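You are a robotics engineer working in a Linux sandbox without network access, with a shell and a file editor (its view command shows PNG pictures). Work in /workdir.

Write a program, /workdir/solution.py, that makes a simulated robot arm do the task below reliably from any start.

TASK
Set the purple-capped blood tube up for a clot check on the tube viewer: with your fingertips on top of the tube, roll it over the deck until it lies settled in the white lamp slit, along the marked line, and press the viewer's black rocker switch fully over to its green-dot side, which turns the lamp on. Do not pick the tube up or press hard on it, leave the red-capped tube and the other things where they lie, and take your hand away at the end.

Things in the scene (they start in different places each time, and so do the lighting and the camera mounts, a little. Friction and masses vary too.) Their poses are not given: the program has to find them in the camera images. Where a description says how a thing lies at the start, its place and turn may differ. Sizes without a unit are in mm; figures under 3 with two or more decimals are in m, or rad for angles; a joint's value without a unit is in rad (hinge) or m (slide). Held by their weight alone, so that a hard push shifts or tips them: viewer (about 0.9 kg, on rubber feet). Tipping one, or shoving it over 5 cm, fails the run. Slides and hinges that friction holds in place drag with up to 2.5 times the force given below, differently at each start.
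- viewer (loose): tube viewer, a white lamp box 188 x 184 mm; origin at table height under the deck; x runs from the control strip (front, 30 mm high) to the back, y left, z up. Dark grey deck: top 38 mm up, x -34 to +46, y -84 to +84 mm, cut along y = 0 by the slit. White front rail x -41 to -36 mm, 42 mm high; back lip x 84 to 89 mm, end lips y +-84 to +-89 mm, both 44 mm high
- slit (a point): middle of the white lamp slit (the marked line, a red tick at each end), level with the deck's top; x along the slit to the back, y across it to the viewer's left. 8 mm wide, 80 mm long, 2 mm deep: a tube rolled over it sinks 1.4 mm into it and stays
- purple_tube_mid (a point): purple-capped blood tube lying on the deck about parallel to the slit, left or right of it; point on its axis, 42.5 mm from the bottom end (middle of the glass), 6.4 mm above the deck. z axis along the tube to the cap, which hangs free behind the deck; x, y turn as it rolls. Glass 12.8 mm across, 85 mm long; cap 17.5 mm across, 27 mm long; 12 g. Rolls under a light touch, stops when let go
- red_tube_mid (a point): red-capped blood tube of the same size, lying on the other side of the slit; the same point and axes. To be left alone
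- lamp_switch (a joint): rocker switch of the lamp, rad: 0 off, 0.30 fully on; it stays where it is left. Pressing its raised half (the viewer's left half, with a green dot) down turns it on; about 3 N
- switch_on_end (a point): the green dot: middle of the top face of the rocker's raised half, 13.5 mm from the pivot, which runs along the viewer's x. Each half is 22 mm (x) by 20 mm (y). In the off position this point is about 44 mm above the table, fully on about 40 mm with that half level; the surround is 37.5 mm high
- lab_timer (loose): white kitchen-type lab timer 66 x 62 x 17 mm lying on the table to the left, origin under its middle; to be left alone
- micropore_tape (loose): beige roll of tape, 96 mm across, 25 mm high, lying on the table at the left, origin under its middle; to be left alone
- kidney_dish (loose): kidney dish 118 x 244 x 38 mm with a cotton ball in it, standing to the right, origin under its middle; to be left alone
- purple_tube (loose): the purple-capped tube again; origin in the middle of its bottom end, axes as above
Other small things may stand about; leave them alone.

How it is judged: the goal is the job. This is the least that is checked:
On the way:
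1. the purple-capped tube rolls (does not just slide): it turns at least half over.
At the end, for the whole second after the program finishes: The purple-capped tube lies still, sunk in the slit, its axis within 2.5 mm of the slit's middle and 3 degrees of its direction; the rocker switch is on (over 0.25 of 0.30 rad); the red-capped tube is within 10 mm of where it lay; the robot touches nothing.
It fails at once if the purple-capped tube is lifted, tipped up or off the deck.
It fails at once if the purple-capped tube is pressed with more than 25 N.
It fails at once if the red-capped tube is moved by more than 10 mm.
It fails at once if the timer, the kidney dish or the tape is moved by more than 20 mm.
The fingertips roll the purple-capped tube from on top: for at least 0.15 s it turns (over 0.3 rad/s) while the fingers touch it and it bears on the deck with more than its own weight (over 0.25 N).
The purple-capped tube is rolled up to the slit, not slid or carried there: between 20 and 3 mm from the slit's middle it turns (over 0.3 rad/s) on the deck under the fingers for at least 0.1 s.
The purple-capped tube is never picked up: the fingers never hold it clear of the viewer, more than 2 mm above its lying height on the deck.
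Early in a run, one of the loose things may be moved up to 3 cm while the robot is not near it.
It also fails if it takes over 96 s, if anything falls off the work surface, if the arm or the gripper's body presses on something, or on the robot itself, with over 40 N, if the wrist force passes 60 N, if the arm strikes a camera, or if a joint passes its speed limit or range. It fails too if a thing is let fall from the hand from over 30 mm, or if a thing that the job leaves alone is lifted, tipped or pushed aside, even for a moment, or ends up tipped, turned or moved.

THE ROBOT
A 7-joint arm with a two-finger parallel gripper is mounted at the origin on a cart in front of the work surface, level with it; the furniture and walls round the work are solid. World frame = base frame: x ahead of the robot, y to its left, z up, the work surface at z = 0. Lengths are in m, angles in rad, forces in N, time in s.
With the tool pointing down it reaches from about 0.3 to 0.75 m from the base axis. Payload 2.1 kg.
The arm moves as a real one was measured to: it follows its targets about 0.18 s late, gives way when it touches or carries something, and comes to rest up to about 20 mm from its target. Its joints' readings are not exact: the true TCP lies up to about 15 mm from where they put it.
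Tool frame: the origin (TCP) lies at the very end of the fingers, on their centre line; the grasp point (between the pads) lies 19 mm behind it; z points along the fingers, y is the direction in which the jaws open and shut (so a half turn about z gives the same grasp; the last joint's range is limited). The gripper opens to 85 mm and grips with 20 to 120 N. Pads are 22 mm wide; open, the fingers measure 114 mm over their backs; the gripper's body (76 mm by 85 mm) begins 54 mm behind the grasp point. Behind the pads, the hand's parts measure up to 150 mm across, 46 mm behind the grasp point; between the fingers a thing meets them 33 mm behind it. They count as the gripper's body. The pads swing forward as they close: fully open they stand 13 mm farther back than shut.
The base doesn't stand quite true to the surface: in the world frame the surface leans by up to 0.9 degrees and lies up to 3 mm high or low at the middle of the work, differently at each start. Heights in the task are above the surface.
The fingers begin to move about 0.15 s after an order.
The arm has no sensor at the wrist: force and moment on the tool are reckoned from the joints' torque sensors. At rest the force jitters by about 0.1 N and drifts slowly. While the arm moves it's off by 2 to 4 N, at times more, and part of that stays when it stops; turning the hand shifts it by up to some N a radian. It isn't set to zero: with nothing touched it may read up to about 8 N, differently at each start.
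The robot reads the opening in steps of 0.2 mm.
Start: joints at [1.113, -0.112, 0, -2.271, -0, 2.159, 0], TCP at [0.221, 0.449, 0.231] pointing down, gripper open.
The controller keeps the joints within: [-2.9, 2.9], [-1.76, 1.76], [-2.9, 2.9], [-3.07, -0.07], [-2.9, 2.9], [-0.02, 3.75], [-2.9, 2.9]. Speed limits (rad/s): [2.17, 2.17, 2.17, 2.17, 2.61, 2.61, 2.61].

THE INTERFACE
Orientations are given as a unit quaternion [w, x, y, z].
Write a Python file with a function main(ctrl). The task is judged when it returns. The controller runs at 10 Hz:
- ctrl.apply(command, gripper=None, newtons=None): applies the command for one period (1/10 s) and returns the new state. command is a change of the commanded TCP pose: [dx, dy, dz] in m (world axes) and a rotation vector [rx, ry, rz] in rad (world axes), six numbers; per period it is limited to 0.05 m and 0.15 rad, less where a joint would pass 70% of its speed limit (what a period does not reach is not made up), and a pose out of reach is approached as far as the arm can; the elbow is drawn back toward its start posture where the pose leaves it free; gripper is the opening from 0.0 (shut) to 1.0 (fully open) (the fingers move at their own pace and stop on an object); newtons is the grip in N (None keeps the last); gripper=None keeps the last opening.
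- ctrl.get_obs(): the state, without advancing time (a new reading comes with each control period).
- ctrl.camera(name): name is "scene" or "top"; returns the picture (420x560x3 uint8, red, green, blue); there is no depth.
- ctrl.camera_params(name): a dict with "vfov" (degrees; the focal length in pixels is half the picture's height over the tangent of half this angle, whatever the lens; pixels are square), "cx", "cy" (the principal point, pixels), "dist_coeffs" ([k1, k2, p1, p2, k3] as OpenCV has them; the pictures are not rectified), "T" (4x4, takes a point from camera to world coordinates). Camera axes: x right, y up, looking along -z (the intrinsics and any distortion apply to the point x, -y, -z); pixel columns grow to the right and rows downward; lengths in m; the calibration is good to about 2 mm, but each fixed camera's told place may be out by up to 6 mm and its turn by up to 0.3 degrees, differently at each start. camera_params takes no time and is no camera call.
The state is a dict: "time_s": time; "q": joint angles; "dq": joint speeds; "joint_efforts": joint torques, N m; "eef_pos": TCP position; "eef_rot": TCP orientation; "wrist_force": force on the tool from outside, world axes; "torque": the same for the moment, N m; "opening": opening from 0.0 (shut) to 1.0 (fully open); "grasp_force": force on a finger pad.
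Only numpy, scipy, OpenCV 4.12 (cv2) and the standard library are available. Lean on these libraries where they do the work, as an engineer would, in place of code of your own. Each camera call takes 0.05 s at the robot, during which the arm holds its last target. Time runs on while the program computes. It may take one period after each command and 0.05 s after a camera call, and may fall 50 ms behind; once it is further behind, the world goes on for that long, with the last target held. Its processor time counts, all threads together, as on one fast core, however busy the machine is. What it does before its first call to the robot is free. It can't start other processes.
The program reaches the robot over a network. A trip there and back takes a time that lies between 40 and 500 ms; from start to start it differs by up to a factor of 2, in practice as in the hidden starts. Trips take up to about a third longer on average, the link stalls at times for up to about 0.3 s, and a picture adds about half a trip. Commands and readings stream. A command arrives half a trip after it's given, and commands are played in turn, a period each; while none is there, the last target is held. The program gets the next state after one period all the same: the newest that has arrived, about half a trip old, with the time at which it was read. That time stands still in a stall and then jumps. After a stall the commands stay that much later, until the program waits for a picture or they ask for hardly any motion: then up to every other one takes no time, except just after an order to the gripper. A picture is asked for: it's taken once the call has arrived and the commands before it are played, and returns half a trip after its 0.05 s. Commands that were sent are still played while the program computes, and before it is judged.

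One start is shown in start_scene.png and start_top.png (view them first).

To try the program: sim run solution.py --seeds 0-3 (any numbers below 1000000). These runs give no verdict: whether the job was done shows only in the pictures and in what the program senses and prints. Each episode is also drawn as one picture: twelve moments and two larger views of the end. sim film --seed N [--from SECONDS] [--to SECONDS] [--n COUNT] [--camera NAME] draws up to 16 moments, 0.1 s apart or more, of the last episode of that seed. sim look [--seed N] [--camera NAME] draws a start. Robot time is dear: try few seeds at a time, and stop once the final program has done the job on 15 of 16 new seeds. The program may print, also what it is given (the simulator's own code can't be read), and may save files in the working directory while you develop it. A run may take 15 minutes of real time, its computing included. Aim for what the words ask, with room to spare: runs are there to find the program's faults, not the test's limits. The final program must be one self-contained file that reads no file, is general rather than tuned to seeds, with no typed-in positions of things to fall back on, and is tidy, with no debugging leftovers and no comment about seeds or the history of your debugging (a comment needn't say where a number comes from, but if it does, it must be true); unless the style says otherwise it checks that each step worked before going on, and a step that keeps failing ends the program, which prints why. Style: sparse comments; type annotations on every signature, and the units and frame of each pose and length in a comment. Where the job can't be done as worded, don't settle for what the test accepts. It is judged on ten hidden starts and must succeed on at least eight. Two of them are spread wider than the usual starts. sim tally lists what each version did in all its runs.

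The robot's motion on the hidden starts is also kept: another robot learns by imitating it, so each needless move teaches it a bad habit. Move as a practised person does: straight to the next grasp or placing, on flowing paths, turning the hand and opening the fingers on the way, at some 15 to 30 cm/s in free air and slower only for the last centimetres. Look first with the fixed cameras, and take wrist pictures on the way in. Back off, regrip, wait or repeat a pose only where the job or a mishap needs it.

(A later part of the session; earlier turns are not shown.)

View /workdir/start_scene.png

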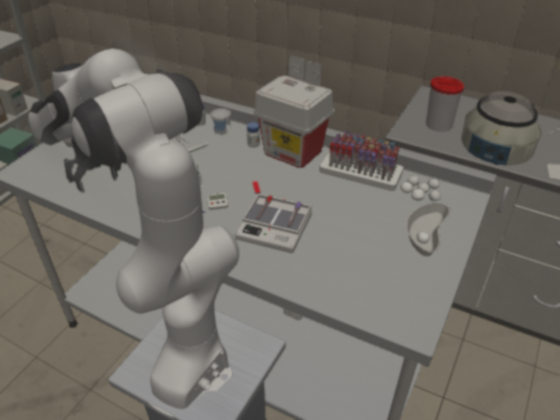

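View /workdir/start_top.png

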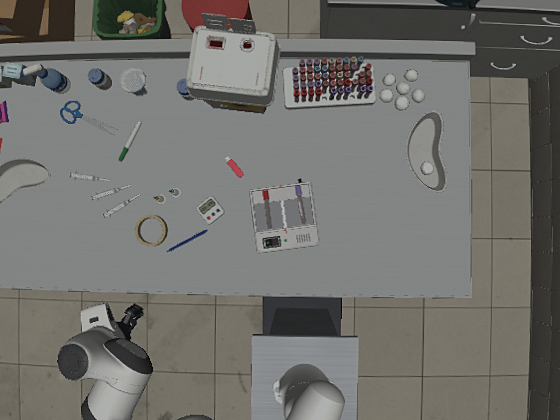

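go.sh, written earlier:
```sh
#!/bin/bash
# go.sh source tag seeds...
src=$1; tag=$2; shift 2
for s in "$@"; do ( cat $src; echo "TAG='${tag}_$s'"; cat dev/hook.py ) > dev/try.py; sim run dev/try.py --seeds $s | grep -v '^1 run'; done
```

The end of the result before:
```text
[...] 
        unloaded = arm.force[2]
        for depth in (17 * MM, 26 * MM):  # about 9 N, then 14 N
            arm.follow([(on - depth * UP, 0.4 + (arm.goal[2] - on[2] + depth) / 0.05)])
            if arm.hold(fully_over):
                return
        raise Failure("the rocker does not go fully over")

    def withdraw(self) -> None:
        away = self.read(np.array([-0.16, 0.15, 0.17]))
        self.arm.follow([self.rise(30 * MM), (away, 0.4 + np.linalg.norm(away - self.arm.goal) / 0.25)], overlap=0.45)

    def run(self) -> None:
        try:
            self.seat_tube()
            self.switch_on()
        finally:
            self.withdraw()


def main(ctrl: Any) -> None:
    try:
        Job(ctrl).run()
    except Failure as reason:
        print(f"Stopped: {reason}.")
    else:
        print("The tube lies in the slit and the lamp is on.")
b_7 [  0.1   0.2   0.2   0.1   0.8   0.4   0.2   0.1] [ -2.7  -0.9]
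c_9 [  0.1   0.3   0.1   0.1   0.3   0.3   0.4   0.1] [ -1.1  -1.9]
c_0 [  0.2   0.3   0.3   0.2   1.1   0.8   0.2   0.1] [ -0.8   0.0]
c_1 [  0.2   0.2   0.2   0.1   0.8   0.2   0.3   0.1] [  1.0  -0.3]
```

```bash
cd /workdir && cat solution.py
```

```bash
cd /workdir && cat dev/go.sh; cat dev/rep.py; sim tally; ls
```

```text
"""Roll the purple-capped tube into the viewer's slit, then switch the lamp on.

Lengths are in m and angles in rad unless a comment says mm. Frames:
  world   the robot's base frame, as a camera sees it
  read    the robot's base frame, as the joint readings give it
  viewer  origin on the table under the slit, x along the slit to the back, y left, z up
  tool    origin at the fingertips, z along the fingers, y along the jaws' travel
A viewer pose is (x, y, yaw) in the world frame. A tube pose is (x, y, skew) of the
middle of the glass in the viewer frame.
"""
import itertools
from collections import deque
from typing import Any, Callable

import cv2
import numpy as np
from scipy.spatial.transform import Rotation

cv2.setNumThreads(1)

Array = np.ndarray
Part = tuple[str, Array]  # material and corners (m) of a convex piece
MM = 1e-3
UP = np.array([0.0, 0.0, 1.0])

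# m, viewer frame
DECK_Z = 38 * MM
SLIT_HALF_WIDTH = 4 * MM
TUBE_RADIUS = 6.4 * MM
TUBE_TOP = DECK_Z + 2 * TUBE_RADIUS


class Failure(Exception):
    pass


def yawed(angle: float) -> Array:
    c, s = np.cos(angle), np.sin(angle)
    return np.array([[c, -s, 0.0], [s, c, 0.0], [0.0, 0.0, 1.0]])


def to_world(viewer: Array, points: Array) -> Array:
    """Points (m) from the viewer frame to the world frame."""
    return points @ yawed(viewer[2]).T + (viewer[0], viewer[1], 0.0)


def to_viewer(viewer: Array, points: Array) -> Array:
    """Points (m) from the world frame to the viewer frame."""
    return (points - (viewer[0], viewer[1], 0.0)) @ yawed(viewer[2])


# ---------------------------------------------------------------- shapes

def box(x0: float, x1: float, y0: float, y1: float, z0: float, z1: float) -> Array:
    """Corners (m) of a box whose bounds are in mm."""
    return np.array(list(itertools.product((x0, x1), (y0, y1), (z0, z1)))) * MM


def block(*bounds: float) -> list[Part]:
    """Sides, front and top of a piece of the white case; bounds in mm, viewer frame."""
    corners = box(*bounds)
    return [("side", corners), ("front", corners[:4]), ("case", corners[1::2])]


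def rod(x0: float, x1: float, radius: float, y: float = 0.0, z: float = 0.0) -> Array:
    """Rim points (m) of a cylinder along x; arguments in mm."""
    turn = np.linspace(0, 2 * np.pi, 12, endpoint=False)
    return np.array([(x, y + radius * np.cos(a), z + radius * np.sin(a)) for x in (x0, x1) for a in turn]) * MM


def link(half_width: float, *pins: tuple[float, float, float]) -> Array:
    """Points (m) of a finger link round its pins (y, z, radius); mm, tool frame."""
    return np.vstack([rod(-half_width, half_width, radius, y, z) for y, z, radius in pins])


def placed(parts: list[Part], origin: Array, rotation: Array) -> list[Part]:
    """The parts in the frame in which their own has this origin (m) and rotation."""
    return [(material, points @ rotation.T + origin) for material, points in parts]


# mm, viewer frame, in painting order
VIEWER = [
    *block(-96, 90, -90, 90, 3.5, 26),
    *block(85.4, 89, -89, 89, 30, 44),
    *block(-36, 84, 85.4, 89, 30, 44),
    ("deck", box(-34, 46, -84, 84, 38, 38)),
    ("slit", box(-34, 46, -3.9, 3.9, 37.2, 37.2)),
    *block(-36, 84, -89, -85.4, 30, 44),
    *block(-41, -36.8, -89, 89, 30, 42),
    *[("tick", box(x0, x1, -2, 2, z, z)) for x0, x1, z in ((84, 89, 44), (-41, -36, 42), (-51, -43, 30))],
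    *[("vent", box(-82, -60, y - 1.2, y + 1.2, 30, 30)) for y in range(-65, -29, 7)],
    ("green", box(-74.5, -67.5, 1.5, 8.5, 31, 31)),
    ("bezel", box(-86.5, -56.4, 19.8, 71.2, 30, 37.5)),
    ("gap", box(-83.4, -59.5, 22.9, 68.1, 37.5, 37.5)),
    ("rocker", box(-82, -60, 25.9, 63.5, 36.5, 37.5)),
    ("green", box(-73, -69, 54, 58, 44, 44)),
]
OUTLINE = box(-95, 89, -90, 90, 0, 50)

# mm, from the middle of the glass, x toward the cap
GLASS = np.vstack([rod(-37.5, 42.5, 6.3), rod(-43.5, -43.5, 3.0)])
CAP = rod(42.5, 69.5, 7.9, 0, 0.4)
LABEL = rod(-25, 31, 6.3)

# mm, tool frame, jaws shut
FINGER = [
    link(9, (10.6, -44.7, 4.1), (27.2, -53.4, 6.1)),
    link(12, (26.4, -52.8, 5.5), (55.8, -88.9, 4.1)),
    link(3.5, (43.2, -91.3, 3.2), (28.6, -112.7, 12.8)),
    link(15.4, (9.3, -63.4, 7.4), (12, -99.7, 8.5)),
]
HAND = [
    *[("hand", points * (1, side, 1)) for points in FINGER for side in (1, -1)],
    ("hand", box(-15, 15, -30, 30, -120, -93)),
    ("hand", rod(-165, -131.5, 37.2)[:, ::-1]),
    ("hand", np.vstack([box(-8.5, 8.5, -6.3, 6.3, 0, 0), box(-8.5, 8.5, -12, 12, -45, -14.5)])),
    ("pad", box(-8.5, -8.5, -3.7, 3.7, -40, -1)),
]

# Rough colours (RGB) to start from.
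PALETTE = {
    "table": (130, 130, 130), "case": (165, 165, 165), "side": (80, 80, 80), "front": (80, 80, 80),
    "deck": (130, 130, 130), "slit": (200, 200, 200), "tick": (170, 60, 50), "vent": (80, 80, 80),
    "green": (40, 130, 60), "bezel": (35, 35, 35), "gap": (90, 90, 90), "rocker": (40, 40, 40),
    "glass": (95, 80, 80), "label": (95, 80, 80), "purple": (95, 75, 130), "red": (130, 30, 30),
    "hand": (42, 42, 42), "pad": (70, 70, 70),
}
MATERIALS = {material: index for index, material in enumerate(PALETTE)}


def viewer_parts(viewer: Array, **tubes: Array) -> list[Part]:
    """The viewer and, by the colour of their caps, the tubes on it; world frame."""
    parts = list(VIEWER)
    for cap, (x, y, skew) in tubes.items():
        overhang = max(SLIT_HALF_WIDTH - abs(y), 0.0)
        origin = np.array([x, y, DECK_Z + np.sqrt(TUBE_RADIUS ** 2 - overhang ** 2)])
        parts += placed([(cap, CAP), ("glass", GLASS), ("label", LABEL)], origin, yawed(skew))
    return placed(parts, to_world(viewer, np.zeros(3)), yawed(viewer[2]))


# ---------------------------------------------------------------- vision

IMAGE_SIZE = (560, 420)  # px
OVERSAMPLE = 5
SOFTEN = 0.8  # px


class Camera:
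    def __init__(self, params: dict[str, Any], blur: float) -> None:
        focal = IMAGE_SIZE[1] / 2 / np.tan(np.radians(params["vfov"]) / 2)  # px
        self.matrix = np.array([[focal, 0, params["cx"]], [0, focal, params["cy"]], [0, 0, 1]])
        self.distortion = np.asarray(params["dist_coeffs"], float)
        self.position = np.array(params["T"])[:3, 3]  # m, world frame
        self.axes = np.array(params["T"])[:3, :3] * (1, -1, -1)
        self.blur = blur  # px

    def project(self, points: Array) -> Array:
        """Pixels of points (m, world frame)."""
        local = (points - self.position).reshape(-1, 3) @ self.axes
        pixels, _ = cv2.projectPoints(local, np.zeros(3), np.zeros(3), self.matrix, self.distortion)
        return pixels.reshape(*points.shape[:-1], 2)

    def at_height(self, pixel: Array, height: float) -> Array:
        """The point (m, world frame) at this height (m) that the pixel shows."""
        flat = cv2.undistortPoints(pixel.reshape(1, 1, 2), self.matrix, self.distortion)
        ray = self.axes @ np.r_[flat.ravel(), 1]
        return self.position + ray * (height - self.position[2]) / ray[2]


class Patch:
    """The window of a picture round some points (m, world frame), to which painted parts are fitted."""

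    def __init__(self, camera: Camera, image: Array, around: Array,
                 colours: Array | None = None, backdrop: Array | None = None) -> None:
        self.camera = camera
        pixels = camera.project(around)
        self.low = np.maximum(pixels.min(0) - 3, 0).astype(int)
        self.high = np.minimum(pixels.max(0) + 4, IMAGE_SIZE).astype(int)
        window = np.s_[self.low[1]:self.high[1], self.low[0]:self.high[0]]
        self.seen = cv2.GaussianBlur(image[window].astype(np.float32), None, SOFTEN)
        self.colours = np.array(list(PALETTE.values()), float) if colours is None else colours
        self.backdrop = None
        if backdrop is not None:
            self.backdrop = np.pad(cv2.resize(backdrop[window], None, fx=OVERSAMPLE, fy=OVERSAMPLE),
                                   ((0, 0), (0, 0), (0, 1)))

    def paint(self, parts: list[Part], inks: Array, backdrop: Array | None = None) -> Array:
        """The blurred window with each material in its four-channel ink."""
        width, height = self.high - self.low
        inks = inks.tolist()
        if backdrop is None:
            canvas = np.empty((height * OVERSAMPLE, width * OVERSAMPLE, 4), np.uint8)
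            cv2.rectangle(canvas, (0, 0), canvas.shape[1::-1], inks[MATERIALS["table"]], cv2.FILLED)
        else:
            canvas = backdrop.copy()
        pixels = self.camera.project(np.vstack([points for _, points in parts]))
        fine = np.round(((pixels - self.low + 0.5) * OVERSAMPLE - 0.5) * 16).astype(np.int32)
        start = 0
        for material, points in parts:
            hull = cv2.convexHull(fine[start:start + len(points)])
            cv2.fillConvexPoly(canvas, hull, inks[MATERIALS[material]], shift=4)
            start += len(points)
        small = cv2.resize(canvas, (width, height), interpolation=cv2.INTER_AREA)
        return cv2.GaussianBlur(small.astype(np.float32), None, self.camera.blur)

    def expected(self, parts: list[Part]) -> Array:
        """The white label turns with its tube, so any shade from glass to white is accepted where it can be."""
        label, glass, white = MATERIALS["label"], self.colours[MATERIALS["glass"]], self.colours[MATERIALS["case"]]
        inks = np.pad(self.colours, ((0, 0), (0, 1)))
        inks[label] = (*glass, 1.1 * white.mean() - glass.mean())
        painted = self.paint(parts, inks, self.backdrop)
        darkest, leeway = painted[..., :3], painted[..., 3:]
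        return darkest + np.clip((self.seen - darkest).mean(2, keepdims=True), 0, leeway)

    def error(self, parts: list[Part]) -> Array:
        return (self.seen - self.expected(parts)).ravel()

    def best_of(self, model: Callable[[Array], list[Part]], candidates: list[Array], shading: float = 1.0) -> Array:
        """With less shading, errors of brightness count for less and those of hue decide."""
        def misfit(value: Array) -> float:
            error = self.error(model(value)).reshape(-1, 3)
            return np.abs(error - (1 - shading) * error.mean(1, keepdims=True)).sum()

        return min(candidates, key=misfit)

    def learn_colours(self, parts: list[Part]) -> None:
        count = len(PALETTE)
        shares = np.dstack([self.paint(parts, 255 * np.eye(count, 4, -k)) for k in range(0, count, 4)])
        shares = shares[..., :count].reshape(-1, count) / 255
        if self.backdrop is not None:
            shares[:, MATERIALS["table"]] = 0
        error, change = self.error(parts).reshape(-1, 3), np.zeros((count, 3))
        weighted = shares
        for _ in range(3):
            change = np.linalg.solve(weighted.T @ shares + 0.3 * np.eye(count), weighted.T @ error)
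            weighted = shares / (1 + ((error - shares @ change) ** 2).mean(1, keepdims=True) / 100)
        self.colours = np.clip(self.colours + change, 0, 255)

    def fit(self, model: Callable[[Array], list[Part]], start: Array, steps: Array,
            firmness: Array | float = 3.0) -> Array:
        """The model's values that best explain the window.

        A step moves a part by about 1 mm; firmness (grey levels a step) holds a value near its start.
        """
        moves, holds = np.zeros(len(start)), np.eye(len(start)) * np.square(firmness)
        for _ in range(6):
            value = start + moves * steps
            error = self.error(model(value))
            slopes = np.array([self.error(model(value - step)) - self.error(model(value + step))
                               for step in np.diag(steps)]) / 2
            weighted = slopes / np.hypot(1, error / 8)
            move = np.linalg.solve(weighted @ slopes.T + holds, weighted @ error - holds @ moves)
            moves += np.clip(1.3 * move, -4, 4)
            if np.abs(move).max() < 0.25:
                break
        return start + moves * steps


def search_viewer(camera: Camera, image: Array, guess: Array, reach: int, turn: float,
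                  colours: Array | None = None) -> Array:
    """The viewer's rough pose, by template search within reach (px) and turn (rad) of the guess."""
    def relief(picture: Array) -> Array:
        grey = picture.mean(2, dtype=np.float32)
        return cv2.GaussianBlur(grey, None, 0.7) - cv2.GaussianBlur(grey, None, 2.5)

    patch = Patch(camera, image, to_world(guess, OUTLINE * (1.1, 1.1, 1)), colours)
    low = np.maximum(patch.low - reach, 0)
    field = relief(image[low[1]:patch.high[1] + reach, low[0]:patch.high[0] + reach])
    found = []
    for yaw in guess[2] + np.arange(-turn, turn + 0.01, 0.07):
        template = relief(patch.expected(viewer_parts(np.r_[guess[:2], yaw])))
        _, score, _, corner = cv2.minMaxLoc(cv2.matchTemplate(field, template, cv2.TM_CCOEFF_NORMED))
        found.append((score, yaw, corner))
    score, yaw, corner = max(found)
    if score < 0.28:
        raise Failure("the viewer is not to be seen")
    pixel = camera.project(to_world(guess, DECK_Z * UP)) + low + corner - patch.low
    return np.r_[camera.at_height(pixel, DECK_Z)[:2], yaw]


def search_caps(camera: Camera, image: Array, viewer: Array) -> tuple[Array, Array]:
    """Rough poses of the purple and the red tube, from the colour of their caps."""
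    ys = np.arange(-80, 81) * MM
    grid = np.stack(np.meshgrid(np.arange(58, 78, 2) * MM, ys, 48 * MM, indexing="ij"), -1)[:, :, 0]
    pixels = camera.project(to_world(viewer, grid)).astype(np.float32)
    colours = cv2.remap(image, pixels, None, cv2.INTER_LINEAR).mean(0)
    red, green, blue = (colours / np.median(colours, 0)).T
    tubes = []
    for cap, tint in (("purple", blue - green), ("red", red - blue)):
        tint = np.convolve(tint, np.ones(15) / 15, "same")
        if tint.max() < 0.08:
            raise Failure(f"there is no {cap} cap on the viewer")
        tubes.append(np.array([12 * MM, ys[tint.argmax()], 0.0]))
    return tubes[0], tubes[1]


# ---------------------------------------------------------------- motion

PERIOD = 0.1  # s
# Modified DH rows: a (m), d (m), sine of the twist.
LINKS = ((0, 0.333, 0), (0, 0, -1), (0, 0.316, 1), (0.0825, 0, 1), (-0.0825, 0.384, -1), (0, 0, 1), (0.088, 0, 1))
FLANGE = np.array([0.0, 0.0, -0.173])  # m, tool frame
JOINT_STIFFNESS = np.diag([40.0, 30, 50, 25, 35, 25, 10])  # N m/rad
FLANGE_STIFFNESS = np.diag([400.0, 400, 400, 15, 15, 15])  # N/m, N m/rad
JOINT_FRICTION = np.array([0.9, 1.12, 0.62, 1.0, 0.65, 0.51, 0.5])  # N m
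JOINT_SAG = np.array([0.4, 1.8, 0.0, -1.0, 0.35, -0.15, -0.05])  # N m
ELBOW_RETURN = 0.085  # share a period
PUSH_RATE = 550.0  # N for each m that the goal lies below the floor


def jacobian(q: Array, point: Array) -> Array:
    """Maps joint speeds to the twist of a point of the hand (m, read frame)."""
    frame, axes, origins = np.eye(4), [], []
    for (a, d, sin_twist), angle in zip(LINKS, q):
        cos_twist, c, s = 1 - abs(sin_twist), np.cos(angle), np.sin(angle)
        frame = frame @ [[c, -s, 0, a],
                         [s * cos_twist, c * cos_twist, -sin_twist, -sin_twist * d],
< truncated lines 318-392 >
...elf.tip[2])

    def follow(self, legs: list[tuple[Array, float]], turn: Rotation | None = None, overlap: float = 0.3,
               stop: Callable[[], bool] = lambda: False) -> bool:
        """Flows through the legs (end point, seconds), each begun overlap seconds early. False if stopped."""
        start, start_turn = self.goal, self.turn
        swing = np.zeros(3) if turn is None else (turn * start_turn.inv()).as_rotvec()
        shifts = np.diff([start, *(point for point, _ in legs)], axis=0)
        spans = np.array([seconds for _, seconds in legs])
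        begins = np.r_[0, np.cumsum(spans - overlap)[:-1]]
        total = (begins + spans).max()
        for now in np.arange(PERIOD, total + 0.99 * PERIOD, PERIOD):
            self.step(start + ease((now - begins) / spans) @ shifts,
                      Rotation.from_rotvec(swing * ease(now / total)) * start_turn)
            if stop():
                return False
        return True

    def hold(self, done: Callable[[], bool], seconds: float = 1.5) -> bool:
        for _ in range(round(seconds / PERIOD)):
            if done():
                return True
            self.step(self.goal)
        return done()

    def touch(self, depth: float, speed: float) -> None:
        """Sinks at speed (m/s), by depth (m) at most, until the fingers bear on something: the new floor."""
        self.floor, limit, free = -np.inf, self.goal[2] - depth, [self.force[2]]
        while self.goal[2] > limit:
            self.step(self.goal - speed * PERIOD * UP)
            load, stalled = self.force[2] - np.median(free), self.velocity[2] > -0.15 * speed
            if load > 8 or (load > 3 and stalled):
                self.floor = self.tip[2]
                return
            if not stalled:
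                free.append(self.force[2])
        raise Failure("the fingers met nothing on the way down")

    def picture(self, name: str) -> Array:
        image = self.ctrl.camera(name)
        self.state = self.ctrl.get_obs()
        return image


# ---------------------------------------------------------------- the job

POSE_STEPS = np.array([MM, MM, 0.015])
# m, viewer frame
PRESS_X = 10 * MM  # where the fingers meet the tube
SWITCH = np.array([-71.0, 58.0, 40.0]) * MM  # on the rocker's green-dot half when it is fully on
# m
LEAD = 5.5 * MM  # how far ahead of the fingertips' middle the tube may lie as they land; their flat is 16 mm wide
TRAIL = 6.5 * MM  # and how far behind it at the end of a stroke
SLACK = 1 * MM  # by which a last stroke may exceed the reach
LAST_STROKE = 10 * MM  # at least: a tube left nearer the slit may run into it by itself
DROOP = 9 * MM  # by which the fingertips hang below their reading, until a touch tells better
PRESS = 10 * MM  # depth of the goal below the tube's top, for about 5 N
CLEAR = 8 * MM  # height of the fingertips over the tube between strokes
HOVER = 36 * MM  # their height over the tube until the camera has found them
MAX_SKEW = np.radians(10)
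MAX_STROKES = 9
MAX_TRIES = 3


def strokes_for(distance: float) -> int:
    """Strokes needed to roll the tube this far (m)."""
    return max(int(np.ceil((distance - SLACK) / (LEAD + TRAIL))), 1)


class Job:
    def __init__(self, ctrl: Any) -> None:
        self.arm = Arm(ctrl)
        self.top = Camera(ctrl.camera_params("top"), 0.78)
        self.scene = Camera(ctrl.camera_params("scene"), 1.22)
        self.offset = -DROOP * UP  # m, the fingertips in the world frame less their reading
        self.stroke_height = 0.0  # m, read frame: of the fingertips as the latest stroke began
        self.survey(self.arm.picture("top"), self.arm.picture("scene"))

    def read(self, point: Array) -> Array:
        """The reading (m) at which the fingertips are at this point (m, viewer frame)."""
        return to_world(self.viewer, point) - self.offset

    def tip(self) -> Array:
        """m, viewer frame."""
        return to_viewer(self.viewer, self.arm.tip + self.offset)

    def sight_line(self) -> Array:
        """Unit vector from the scene camera to the fingertips, world frame."""
        ray = self.arm.tip + self.offset - self.scene.position
        return ray / np.linalg.norm(ray)

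    def survey(self, above: Array, aside: Array) -> None:
        """Finds the viewer and the tubes, and learns how the scene camera sees them."""
        middle = self.top.at_height(np.array(IMAGE_SIZE) / 2, DECK_Z)
        viewer = search_viewer(self.top, above, np.r_[middle[:2], 0.0], 150, 0.98)
        value = np.r_[viewer, *search_caps(self.top, above, viewer)]

        def model(v: Array) -> list[Part]:
            return viewer_parts(v[:3], purple=v[3:6], red=v[6:])

        patch = Patch(self.top, above, to_world(viewer, OUTLINE))
        for _ in range(2):
            patch.learn_colours(model(value))
            value = patch.fit(model, value, np.tile(POSE_STEPS, 3))
        viewer, self.purple, self.red = value.reshape(3, 3)

        self.viewer = search_viewer(self.scene, aside, viewer, 18, 0.14)
        patch = Patch(self.scene, aside, to_world(self.viewer, OUTLINE))
        for _ in range(2):
            patch.learn_colours(self.scenery(self.viewer, self.purple))
            self.viewer = patch.fit(lambda v: self.scenery(v, self.purple), self.viewer, POSE_STEPS)
        self.colours, self.backdrop = patch.colours, aside.copy()
        outline = self.scene.project(to_world(self.viewer, OUTLINE * (1.08, 1.08, 1)))
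        cv2.fillConvexPoly(self.backdrop, cv2.convexHull(outline.round().astype(np.int32)), self.colours[0].tolist())

    def scenery(self, viewer: Array, purple: Array) -> list[Part]:
        return viewer_parts(viewer, red=self.red, purple=purple)

    def hand(self, shift: Array) -> list[Part]:
        """The hand, shifted by x, y (m, world frame) from where it is believed to be."""
        return placed(HAND, self.arm.tip + self.offset + (*shift, 0), self.arm.attitude.as_matrix())

    def patch(self, image: Array, around: Array) -> Patch:
        """The scene picture round some points (m, viewer frame) and the fingers."""
        fingers = self.arm.tip + self.offset + box(-40, 40, -40, 40, 0, 35)
        return Patch(self.scene, image, np.vstack([to_world(self.viewer, around), fingers]),
                     self.colours, self.backdrop)

    def find_viewer_and_hand(self, image: Array) -> None:
        self.viewer = search_viewer(self.scene, image, self.viewer, 16, 0.21, self.colours)
        patch = self.patch(image, OUTLINE)

        def model(v: Array) -> list[Part]:
            return self.scenery(v[:3], self.purple) + self.hand(v[3:])

        shifts = itertools.product(np.arange(-16, 17, 8) * MM, repeat=2)
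        value = patch.best_of(model, [np.r_[self.viewer, shift] for shift in shifts])
        value = patch.fit(model, value, np.r_[POSE_STEPS, MM, MM])
        patch.learn_colours(model(value))
        self.viewer, self.offset = value[:3], self.offset + (*value[3:], 0)
        for material in ("hand", "pad"):
            self.colours[MATERIALS[material]] = patch.colours[MATERIALS[material]]

    def find_tube(self, image: Array, doubt: float) -> Array:
        """Seeks the tube within doubt (m); with none, the picture only nudges its reckoned pose.

        Returns the offset (m) that the fingertips show, which is only true with the arm at rest.
        """
        span = doubt / MM + 15
        patch = self.patch(image, box(-40, 90, -span, span, 38, 53) + (0, self.purple[1], 0))

        def model(v: Array) -> list[Part]:
            return self.scenery(self.viewer, v[:3]) + self.hand(v[3:])

        value = np.r_[self.purple, 0, 0]
        if doubt:
            sideways, about_cap = np.array([0, 1, 0, 0, 0]), np.array([0, -55 * MM, 1, 0, 0])
            value = patch.best_of(model, [value + d * sideways for d in np.arange(-doubt, doubt + MM, 3 * MM)], 0.1)
            value = patch.best_of(model, [value + turn * about_cap for turn in np.arange(-5, 6) * 0.1], 0.1)
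        firmness = (30, 15, 15, 3, 3) if doubt else (40, 40, 50, 3, 3)
        value = patch.fit(model, value, np.r_[POSE_STEPS, MM, MM], np.array(firmness))
        self.purple = value[:3]
        return self.offset + (*value[3:], 0)

    def tube_y(self) -> float:
        """m, viewer frame: the tube's axis where the fingers meet it."""
        return self.purple[1] + self.purple[2] * (PRESS_X - self.purple[0])

    def over_tube(self, lead: float, height: float) -> Array:
        """The reading (m) height (m) above the tube's top, with the tube lead (m) nearer the slit."""
        y = self.tube_y()
        return self.read(np.array([PRESS_X, y + np.sign(y) * lead, TUBE_TOP + height]))

    def hand_turn(self) -> Rotation:
        """Pointing down with the jaws along the slit, so the fingertips' long side lies across the tube."""
        return Rotation.from_euler("xz", [np.pi, self.viewer[2] + np.pi / 2])

    def rise(self, height: float) -> tuple[Array, float]:
        """A leg straight up to this height (m) above a tube's top."""
        end = np.maximum(self.arm.goal, (-np.inf, -np.inf, TUBE_TOP + height - self.offset[2]))
        return end, 0.35 + height / 0.05

    def hover(self) -> None:
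        """Goes above the tube, and looks there for what has moved and where the fingertips truly are."""
        arm, above = self.arm, self.over_tube(0, HOVER)
        legs = [self.rise(HOVER)] if arm.goal[2] < above[2] else []
        legs.append((above, 0.4 + np.linalg.norm(above - arm.goal) / 0.24))
        arm.follow(legs, self.hand_turn())
        arm.hold(lambda: np.linalg.norm(arm.tip - above) < 12 * MM and np.linalg.norm(arm.velocity) < 0.04)
        image = arm.picture("scene")
        self.find_viewer_and_hand(image)
        self.offset = self.find_tube(image, 33 * MM)
        if abs(self.purple[2]) > MAX_SKEW:
            raise Failure("the tube lies too far askew to be rolled into the slit")

    def feel_for_tube(self) -> bool:
        """Lands on the tube; the touch tells how far along the camera's sight line the fingertips are."""
        doubt = abs(self.sight_line() @ yawed(self.viewer[2])[:, 1])
        near = self.over_tube((5 - 6 * doubt) * MM, 14 * MM)
        self.arm.follow([(near, 0.4 + np.linalg.norm(near - self.arm.goal) / 0.08)], self.hand_turn())
        self.arm.touch(55 * MM, 0.02)
        ray, before = self.sight_line(), self.offset
        self.offset = before + ray / ray[2] * (TUBE_TOP - self.tip()[2])
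        landed = self.tip()
        image = self.arm.picture("scene")
        self.purple = self.purple + (0, (self.tip()[1] - landed[1]) / 2, 0)
        if self.on_tube(image):
            return True
        self.offset = before
        return False

    def slipped(self) -> bool:
        return self.tip()[2] < TUBE_TOP - 4 * MM

    def on_tube(self, image: Array) -> bool:
        """Whether touch and a picture agree that the fingertips rest on top of the tube."""
        self.offset = self.find_tube(image, 0.0)
        _, y, z = self.tip()
        return abs(z - TUBE_TOP) < 3 * MM and abs(y - self.tube_y()) < 11.5 * MM

    def roll(self) -> bool:
        """Rolls the tube one stroke toward the slit; the fingertips go twice as far. False if they slip off."""
        start, y = self.tip(), self.tube_y()
        way, distance = -np.sign(y), abs(y)
        room = max(way * (y - start[1]) + TRAIL, 0.0)
        if distance > room + SLACK:
            even = distance / (1 + strokes_for(distance - room))
            distance = max(min(room, even + SLACK, distance - LAST_STROKE), 0.0)
        travel = way * distance
        end = self.read(np.array([start[0] - travel * self.purple[2], start[1] + 2 * travel, TUBE_TOP - PRESS]))
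        self.purple = self.purple + (0, travel, 0)
        self.stroke_height = self.arm.tip[2]
        return self.arm.follow([(end, 0.4 + 2 * distance / 0.04)], stop=self.slipped)

    def step_back(self) -> bool:
        """Lifts the fingertips and sets them on the tube again for the next stroke."""
        distance = abs(self.tube_y())
        lead = min(distance / strokes_for(distance) * LEAD / (LEAD + TRAIL), LEAD)
        legs = [self.rise(CLEAR), (self.over_tube(lead, CLEAR), 0.6), (self.over_tube(lead, -PRESS), 0.8)]
        self.arm.follow(legs, overlap=0.15)
        return self.on_tube(self.arm.picture("scene"))

    def roll_to_slit(self) -> bool:
        landed = self.feel_for_tube()
        for _ in range(MAX_STROKES):
            if not (landed and self.roll()):
                return False
            if abs(self.tube_y()) < SLACK:
                return True
            landed = self.step_back()
        return False

    def leave_in_slit(self) -> bool:
        """Lifts off toward the switch; whether the tube was felt to sink and is seen lying in the slit."""
        arm = self.arm
        arm.follow([(arm.goal, 0.3)])
        arm.heights.clear()
        arm.follow([self.rise(14 * MM), (self.read(SWITCH + 26 * MM * UP), 0.9)], overlap=0.15)
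        sank = self.stroke_height - min(arm.heights) > 0.9 * MM
        self.find_tube(arm.picture("scene"), 12 * MM)
        # The oblique picture is the coarser witness, so it must be clear only if no sinking was felt.
        off_centre, askew = (5 * MM, np.radians(4)) if sank else (2.2 * MM, np.radians(2.5))
        return abs(self.purple[1]) < off_centre and abs(self.purple[2]) < askew

    def seat_tube(self) -> None:
        for _ in range(MAX_TRIES):
            self.hover()
            if not self.roll_to_slit():
                print("The fingertips lost the tube.")
            elif self.leave_in_slit():
                return
            else:
                print(f"The tube lies {self.purple[1] / MM:.1f} mm, {np.degrees(self.purple[2]):.1f} deg off the slit.")
        raise Failure("the tube does not settle in the slit")

    def switch_on(self) -> None:
        arm, on = self.arm, self.read(SWITCH)
        arm.floor = on[2]

        def fully_over() -> bool:
            bearing = arm.force[2] - unloaded > 6 and abs(arm.velocity[2]) < 0.003
            return bearing and -5 * MM < self.tip()[2] - SWITCH[2] < 3.3 * MM

        unloaded = arm.force[2]
        for depth in (17 * MM, 26 * MM):  # about 9 N, then 14 N
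            arm.follow([(on - depth * UP, 0.4 + (arm.goal[2] - on[2] + depth) / 0.05)])
            if arm.hold(fully_over):
                return
        raise Failure("the rocker does not go fully over")

    def withdraw(self) -> None:
        away = self.read(np.array([-0.16, 0.15, 0.17]))
        self.arm.follow([self.rise(30 * MM), (away, 0.4 + np.linalg.norm(away - self.arm.goal) / 0.25)], overlap=0.45)

    def run(self) -> None:
        try:
            self.seat_tube()
            self.switch_on()
        finally:
            self.withdraw()


def main(ctrl: Any) -> None:
    try:
        Job(ctrl).run()
    except Failure as reason:
        print(f"Stopped: {reason}.")
    else:
        print("The tube lies in the slit and the lamp is on.")
```

```text
#!/bin/bash
# go.sh source tag seeds...
src=$1; tag=$2; shift 2
for s in "$@"; do ( cat $src; echo "TAG='${tag}_$s'"; cat dev/hook.py ) > dev/try.py; sim run dev/try.py --seeds $s | grep -v '^1 run'; done
import os;os.environ['OPENBLAS_NUM_THREADS']='1'
import sys,pickle;sys.path.insert(0,'.')
from solution import *
np.set_printoptions(formatter={'float':lambda x:'%.1f'%x},linewidth=200);U=np.array([1e3,1e3,57.3,57.3])
verbose=sys.argv[1]=='-v';row=[]
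for tag in sys.argv[1+verbose:]:
    d=pickle.load(open(f'data/r_{tag}.pkl','rb'));ev=d['ev'];top=Camera(d['top'],.78);print('==',tag,'viewer',ev[2][-1]['viewer']*U[:3],'->',ev[-1][-1]['viewer']*U[:3],'tube',ev[2][-1]['purple'][:3]*U[:3])
    for i,e in enumerate(ev[2:-3],2):
        if e[0]=='c' and verbose:
            a,b=e[-1],ev[i+1][-1];t=to_viewer(b['viewer'],e[2]['eef_pos']+b['offset'])*1e3;p=b['purple'];y=(p[1]+p[2]*(PRESS_X-p[0]))*1e3
            print(' t %.1f tube'%e[2]['time_s'],p*U,'innov',(p-a['purple'])*U,'off',b['offset']*1e3,'tip',t,'lead %.1f'%((t[1]-y)*np.sign(y)))
    def fit(im,roll):
        v=search_viewer(top,im,np.array([.55,0,0]),150,.7);p,r=search_caps(top,im,v);P=Patch(top,im,to_world(v,OUTLINE));m=lambda x:viewer_parts(x[:3],purple=x[3:6],red=x[6:]);x=np.r_[v,p,r]
        for k in range(4):P.learn_colours(m(x));x=P.fit(m,x,np.tile(POSE_STEPS,3))
        return x
    a=fit(ev[0][3],0);b=fit(ev[-1][3],0);s=ev[-1][-1]
    Z=np.array([np.r_[to_viewer(s['viewer'],e[2]['eef_pos']+s['offset'])*1e3,e[2]['wrist_force'][2]] for e in ev if e[0]=='a']);sw=Z[(Z[:,0]<-55)&(Z[:,2]<50)];dk=Z[(Z[:,0]>-20)&(Z[:,2]<53)]
    print(' END top: purple',b[3:6]*U[:3],'red moved',(b-a)[6:8]*1e3,'viewer moved',(b-a)[:3]*U[:3],'tube-z last',dk[-14:,2].min().round(1),'min',dk[:,2].min().round(1),'switch',sw[sw[:,2].argmin(),:3] if len(sw) else None,'looks',sum(e[0]=='c' for e in ev)-5,'T %.1f'%ev[-4][2]['time_s'])
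    X,Y=np.meshgrid(np.arange(.1,-.105,-.00085),np.arange(.1,-.1,-.00085),indexing='ij')
    im=(cv2.remap(ev[-1][3],top.project(to_world(b,np.stack([X,Y,X*0+.04],-1))).astype('f4'),None,cv2.INTER_CUBIC)*1.3).clip(0,255).astype('u1');cv2.putText(im,tag,(3,12),0,.45,(255,255,0));row.append(im)
while len(row)%4:row.append(row[0]*0)
cv2.imwrite('z.png',np.vstack([np.hstack(row[i:i+4]) for i in range(0,len(row),4)])[...,::-1])
versions 1-8: 8 runs
version 9, dev/try.py: 1 runs, on seeds 1; peak wrist force 13 N, highest fall 0 mm, largest shift of a thing to be left alone 0 mm
version 10, dev/try.py: 1 runs, on seeds 91; peak wrist force 14 N, highest fall 0 mm, largest shift of a thing to be left alone 0 mm
version 11, dev/try.py: 1 runs, on seeds 60; peak wrist force 10 N, highest fall 0 mm, largest shift of a thing to be left alone 0 mm
version 12, dev/try.py: 1 runs, on seeds 13; peak wrist force 10 N, highest fall 0 mm, largest shift of a thing to be left alone 14 mm
version 13, dev/try.py: 1 runs, on seeds 0; peak wrist force 14 N, highest fall 0 mm, largest shift of a thing to be left alone 0 mm
version 14, dev/try.py: 1 runs, on seeds 11; peak wrist force 9 N, highest fall 0 mm, largest shift of a thing to be left alone 0 mm
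version 15, dev/try.py: 1 runs, on seeds 79; peak wrist force 12 N, highest fall 0 mm, largest shift of a thing to be left alone 0 mm
version 16, dev/try.py: 1 runs, on seeds 6; peak wrist force 9 N, highest fall 0 mm, largest shift of a thing to be left alone 0 mm
version 17, dev/try.py: 1 runs, on seeds 13; peak wrist force 12 N, highest fall 0 mm, largest shift of a thing to be left alone 0 mm
version 18, dev/try.py: 1 runs, on seeds 6; peak wrist force 14 N, highest fall 0 mm, largest shift of a thing to be left alone 0 mm
version 19, dev/try.py: 1 runs, on seeds 91; peak wrist force 13 N, highest fall 0 mm, largest shift of a thing to be left alone 0 mm
version 20, dev/try.py: 1 runs, on seeds 11; peak wrist force 11 N, highest fall 0 mm, largest shift of a thing to be left alone 0 mm
The program as it stands hasn't run.
data
dev
pics
solution.py
start_scene.png
start_top.png
z.png
z2.png
z_1.0.png
z_2.2.png
z_scene.png
z_top.png
```

```bash
cd /workdir && sed -n 312,396p solution.py; cat dev/hook.py
```

```text
    """Maps joint speeds to the twist of a point of the hand (m, read frame)."""
    frame, axes, origins = np.eye(4), [], []
    for (a, d, sin_twist), angle in zip(LINKS, q):
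        cos_twist, c, s = 1 - abs(sin_twist), np.cos(angle), np.sin(angle)
        frame = frame @ [[c, -s, 0, a],
                         [s * cos_twist, c * cos_twist, -sin_twist, -sin_twist * d],
                         [s * sin_twist, c * sin_twist, cos_twist, cos_twist * d],
                         [0, 0, 0, 1]]
        axes.append(frame[:3, 2])
        origins.append(frame[:3, 3])
    return np.hstack([np.cross(axes, point - np.array(origins)), axes]).T


def ease(fraction: Array) -> Array:
    fraction = np.clip(fraction, 0, 1)
    return fraction * fraction * (3 - 2 * fraction)


class Arm:
    """Leads the shut fingertips along a path, making up for joint friction and sag.

    Positions are in m, read frame. A goal below `floor` presses on whatever lies at that height.
    """

    def __init__(self, ctrl: Any) -> None:
        self.ctrl = ctrl
        self.state = ctrl.get_obs()
        self.goal, self.turn = self.tip, self.attitude
        self.sent, self.sent_turn = self.goal, self.turn
        self.goals = deque([self.goal] * 8, maxlen=8)
        self.heights = deque(maxlen=20)  # of the tip, over the last two seconds
        self.floor = -np.inf
        self.trim = np.zeros(3)
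        self.sliding = np.zeros(7)  # which way each joint's friction is loaded, -1 to 1

    @property
    def tip(self) -> Array:
        return np.array(self.state["eef_pos"])

    @property
    def attitude(self) -> Rotation:
        return Rotation.from_quat(self.state["eef_rot"], scalar_first=True)

    @property
    def velocity(self) -> Array:
        return jacobian(self.state["q"], self.tip)[:3] @ self.state["dq"]

    @property
    def force(self) -> Array:
        return np.array(self.state["wrist_force"])

    def above_floor(self, points: Array) -> Array:
        return np.maximum(points, (-np.inf, -np.inf, self.floor))

    def straying(self) -> Array:
        """From the tip to the stretch of path it should be on, whatever the lag."""
        due = np.array(self.goals)[:-2]
        if np.ptp(due, axis=0).max() > 0.04:
            return np.zeros(3)
        free = due[:, 2].min() > self.floor
        due = self.above_floor(due)
        gaps = np.linspace(due[:-1], due[1:], 6).reshape(-1, 3) - self.tip
        return gaps[np.linalg.norm(gaps, axis=1).argmin()].clip(-3 * MM, 3 * MM) * (1, 1, free)

    def step(self, goal: Array, turn: Rotation | None = None) -> None:
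        turn = self.turn if turn is None else turn
        q, place, stray = self.state["q"], self.above_floor(goal), self.straying()
        at_tip, at_flange = jacobian(q, self.tip), jacobian(q, self.tip + self.attitude.apply(FLANGE))
        inverse = np.linalg.pinv(at_tip)
        twist = np.r_[place - self.above_floor(self.goal) + 0.1 * stray, (turn * self.turn.inv()).as_rotvec()]
        elbow_drift = -ELBOW_RETURN * q[2] * (np.eye(7) - inverse @ at_tip)[2]
        self.sliding = np.clip(self.sliding + (inverse @ twist + elbow_drift) / 0.002, -1, 1)
        torque = JOINT_FRICTION * self.sliding - JOINT_SAG + at_tip[2] * PUSH_RATE * (goal[2] - place[2])
        lead = at_tip @ np.linalg.solve(JOINT_STIFFNESS + at_flange.T @ FLANGE_STIFFNESS @ at_flange, torque)
        self.trim = np.clip(self.trim + 0.05 * stray, -0.02, 0.02)
        target, target_turn = place + lead[:3] + self.trim, Rotation.from_rotvec(lead[3:]) * turn
        command = np.r_[target - self.sent, (target_turn * self.sent_turn.inv()).as_rotvec()]
        self.state = self.ctrl.apply(command, gripper=0.0, newtons=20)
        self.goal, self.turn, self.sent, self.sent_turn = goal, turn, target, target_turn
        self.goals.append(goal)
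        self.heights.append(self.tip[2])

    def follow(self, legs: list[tuple[Array, float]], turn: Rotation | None = None, overlap: float = 0.3,
               stop: Callable[[], bool] = lambda: False) -> bool:
        """Flows through the legs (end point, seconds), each begun overlap seconds early. False if stopped."""


_main = main
def main(ctrl):
    import pickle, time, glob
    ev=[]
    class C:
        def get_obs(s): return ctrl.get_obs()
        def camera_params(s,n): return ctrl.camera_params(n)
        def apply(s,c,**k):
            o=ctrl.apply(c,**k);j=J[0];ev.append(('a',np.array(c),o,j.arm.goal.copy(),j.arm.trim.copy(),snap()));return o
        def camera(s,n):
            im=ctrl.camera(n);ev.append(('c',n,ctrl.get_obs(),im,snap()));return im
    J=[]
    def snap():
        return {k:np.array(v) for k,v in vars(J[0]).items() if k in('viewer','purple','red','offset')}
    oi=Job.__init__
    def ni(s,c): J.append(s);oi(s,c)
    Job.__init__=ni
    try:
        _main(C())
    finally:
        pickle.dump(dict(ev=ev,top=ctrl.camera_params('top'),scene=ctrl.camera_params('scene')),open(fn:='/workdir/data/r_%s.pkl'%TAG,'wb'))
    for k in range(3):C().camera('top')
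    pickle.dump(dict(ev=ev,top=ctrl.camera_params('top'),scene=ctrl.camera_params('scene')),open(fn,'wb'))
```

```bash
cd /workdir && python3 - <<'E'
s=open('solution.py').read()
def rep(a,b):
    global s
    assert s.count(a)==1,a
    s=s.replace(a,b)
rep("OUTLINE = box(-95, 89, -90, 90, 0, 50)","OUTLINE = box(-95, 89, -90, 90, 0, 50)  # mm, viewer frame")
rep("POSE_STEPS = np.array([MM, MM, 0.015])","POSE_STEPS = np.array([MM, MM, 0.015])  # m, m, rad")
rep("""on the rocker's green-dot half when it is fully on
""","""on the rocker's green-dot half when it is fully on
AWAY = np.array([-160.0, 150.0, 170.0]) * MM  # where the fingertips end, in front of the viewer
""")
rep("self.read(np.array([-0.16, 0.15, 0.17]))","self.read(AWAY)")
rep("""class Job:
    def __init__""","""class Job:
    viewer: Array  # pose (m, m, rad), world frame as the scene camera sees it
    purple: Array  # pose (m, m, rad), viewer frame
    red: Array  # pose (m, m, rad), viewer frame

    def __init__""")
rep("""firmness (grey levels a step) holds a value near its start.
""","""firmness (grey levels a step) holds a value near its start.
        The painted picture changes in jumps, so the slopes are taken over whole steps.
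""")
rep("MAX_SKEW = np.radians(10)","\nMAX_SKEW = np.radians(10)")
open('solution.py','w').write(s)
E
awk 'length>120' solution.py; sim run solution.py --seeds 200-201
```

```text
seed 200: ran (28.79 s, 0.51 s of it while the program computed)
  peaks (forces smoothed over 0.04 s; joint_speed as a share of its limit): {'wrist_N': 9.58, 'joint_speed': 0.32}
  printed:
    The tube lies in the slit and the lamp is on.
seed 201: ran (29.78 s, 0.42 s of it while the program computed)
  peaks (forces smoothed over 0.04 s; joint_speed as a share of its limit): {'wrist_N': 14.7, 'joint_speed': 0.38}
  printed:
    The tube lies in the slit and the lamp is on.
seed 200 drawn, picture: /workdir/pics/film_22_200.png
seed 201 drawn, picture: /workdir/pics/film_22_201.png
2 run
```

View /workdir/pics/film_22_200.png

View /workdir/pics/film_22_201.png

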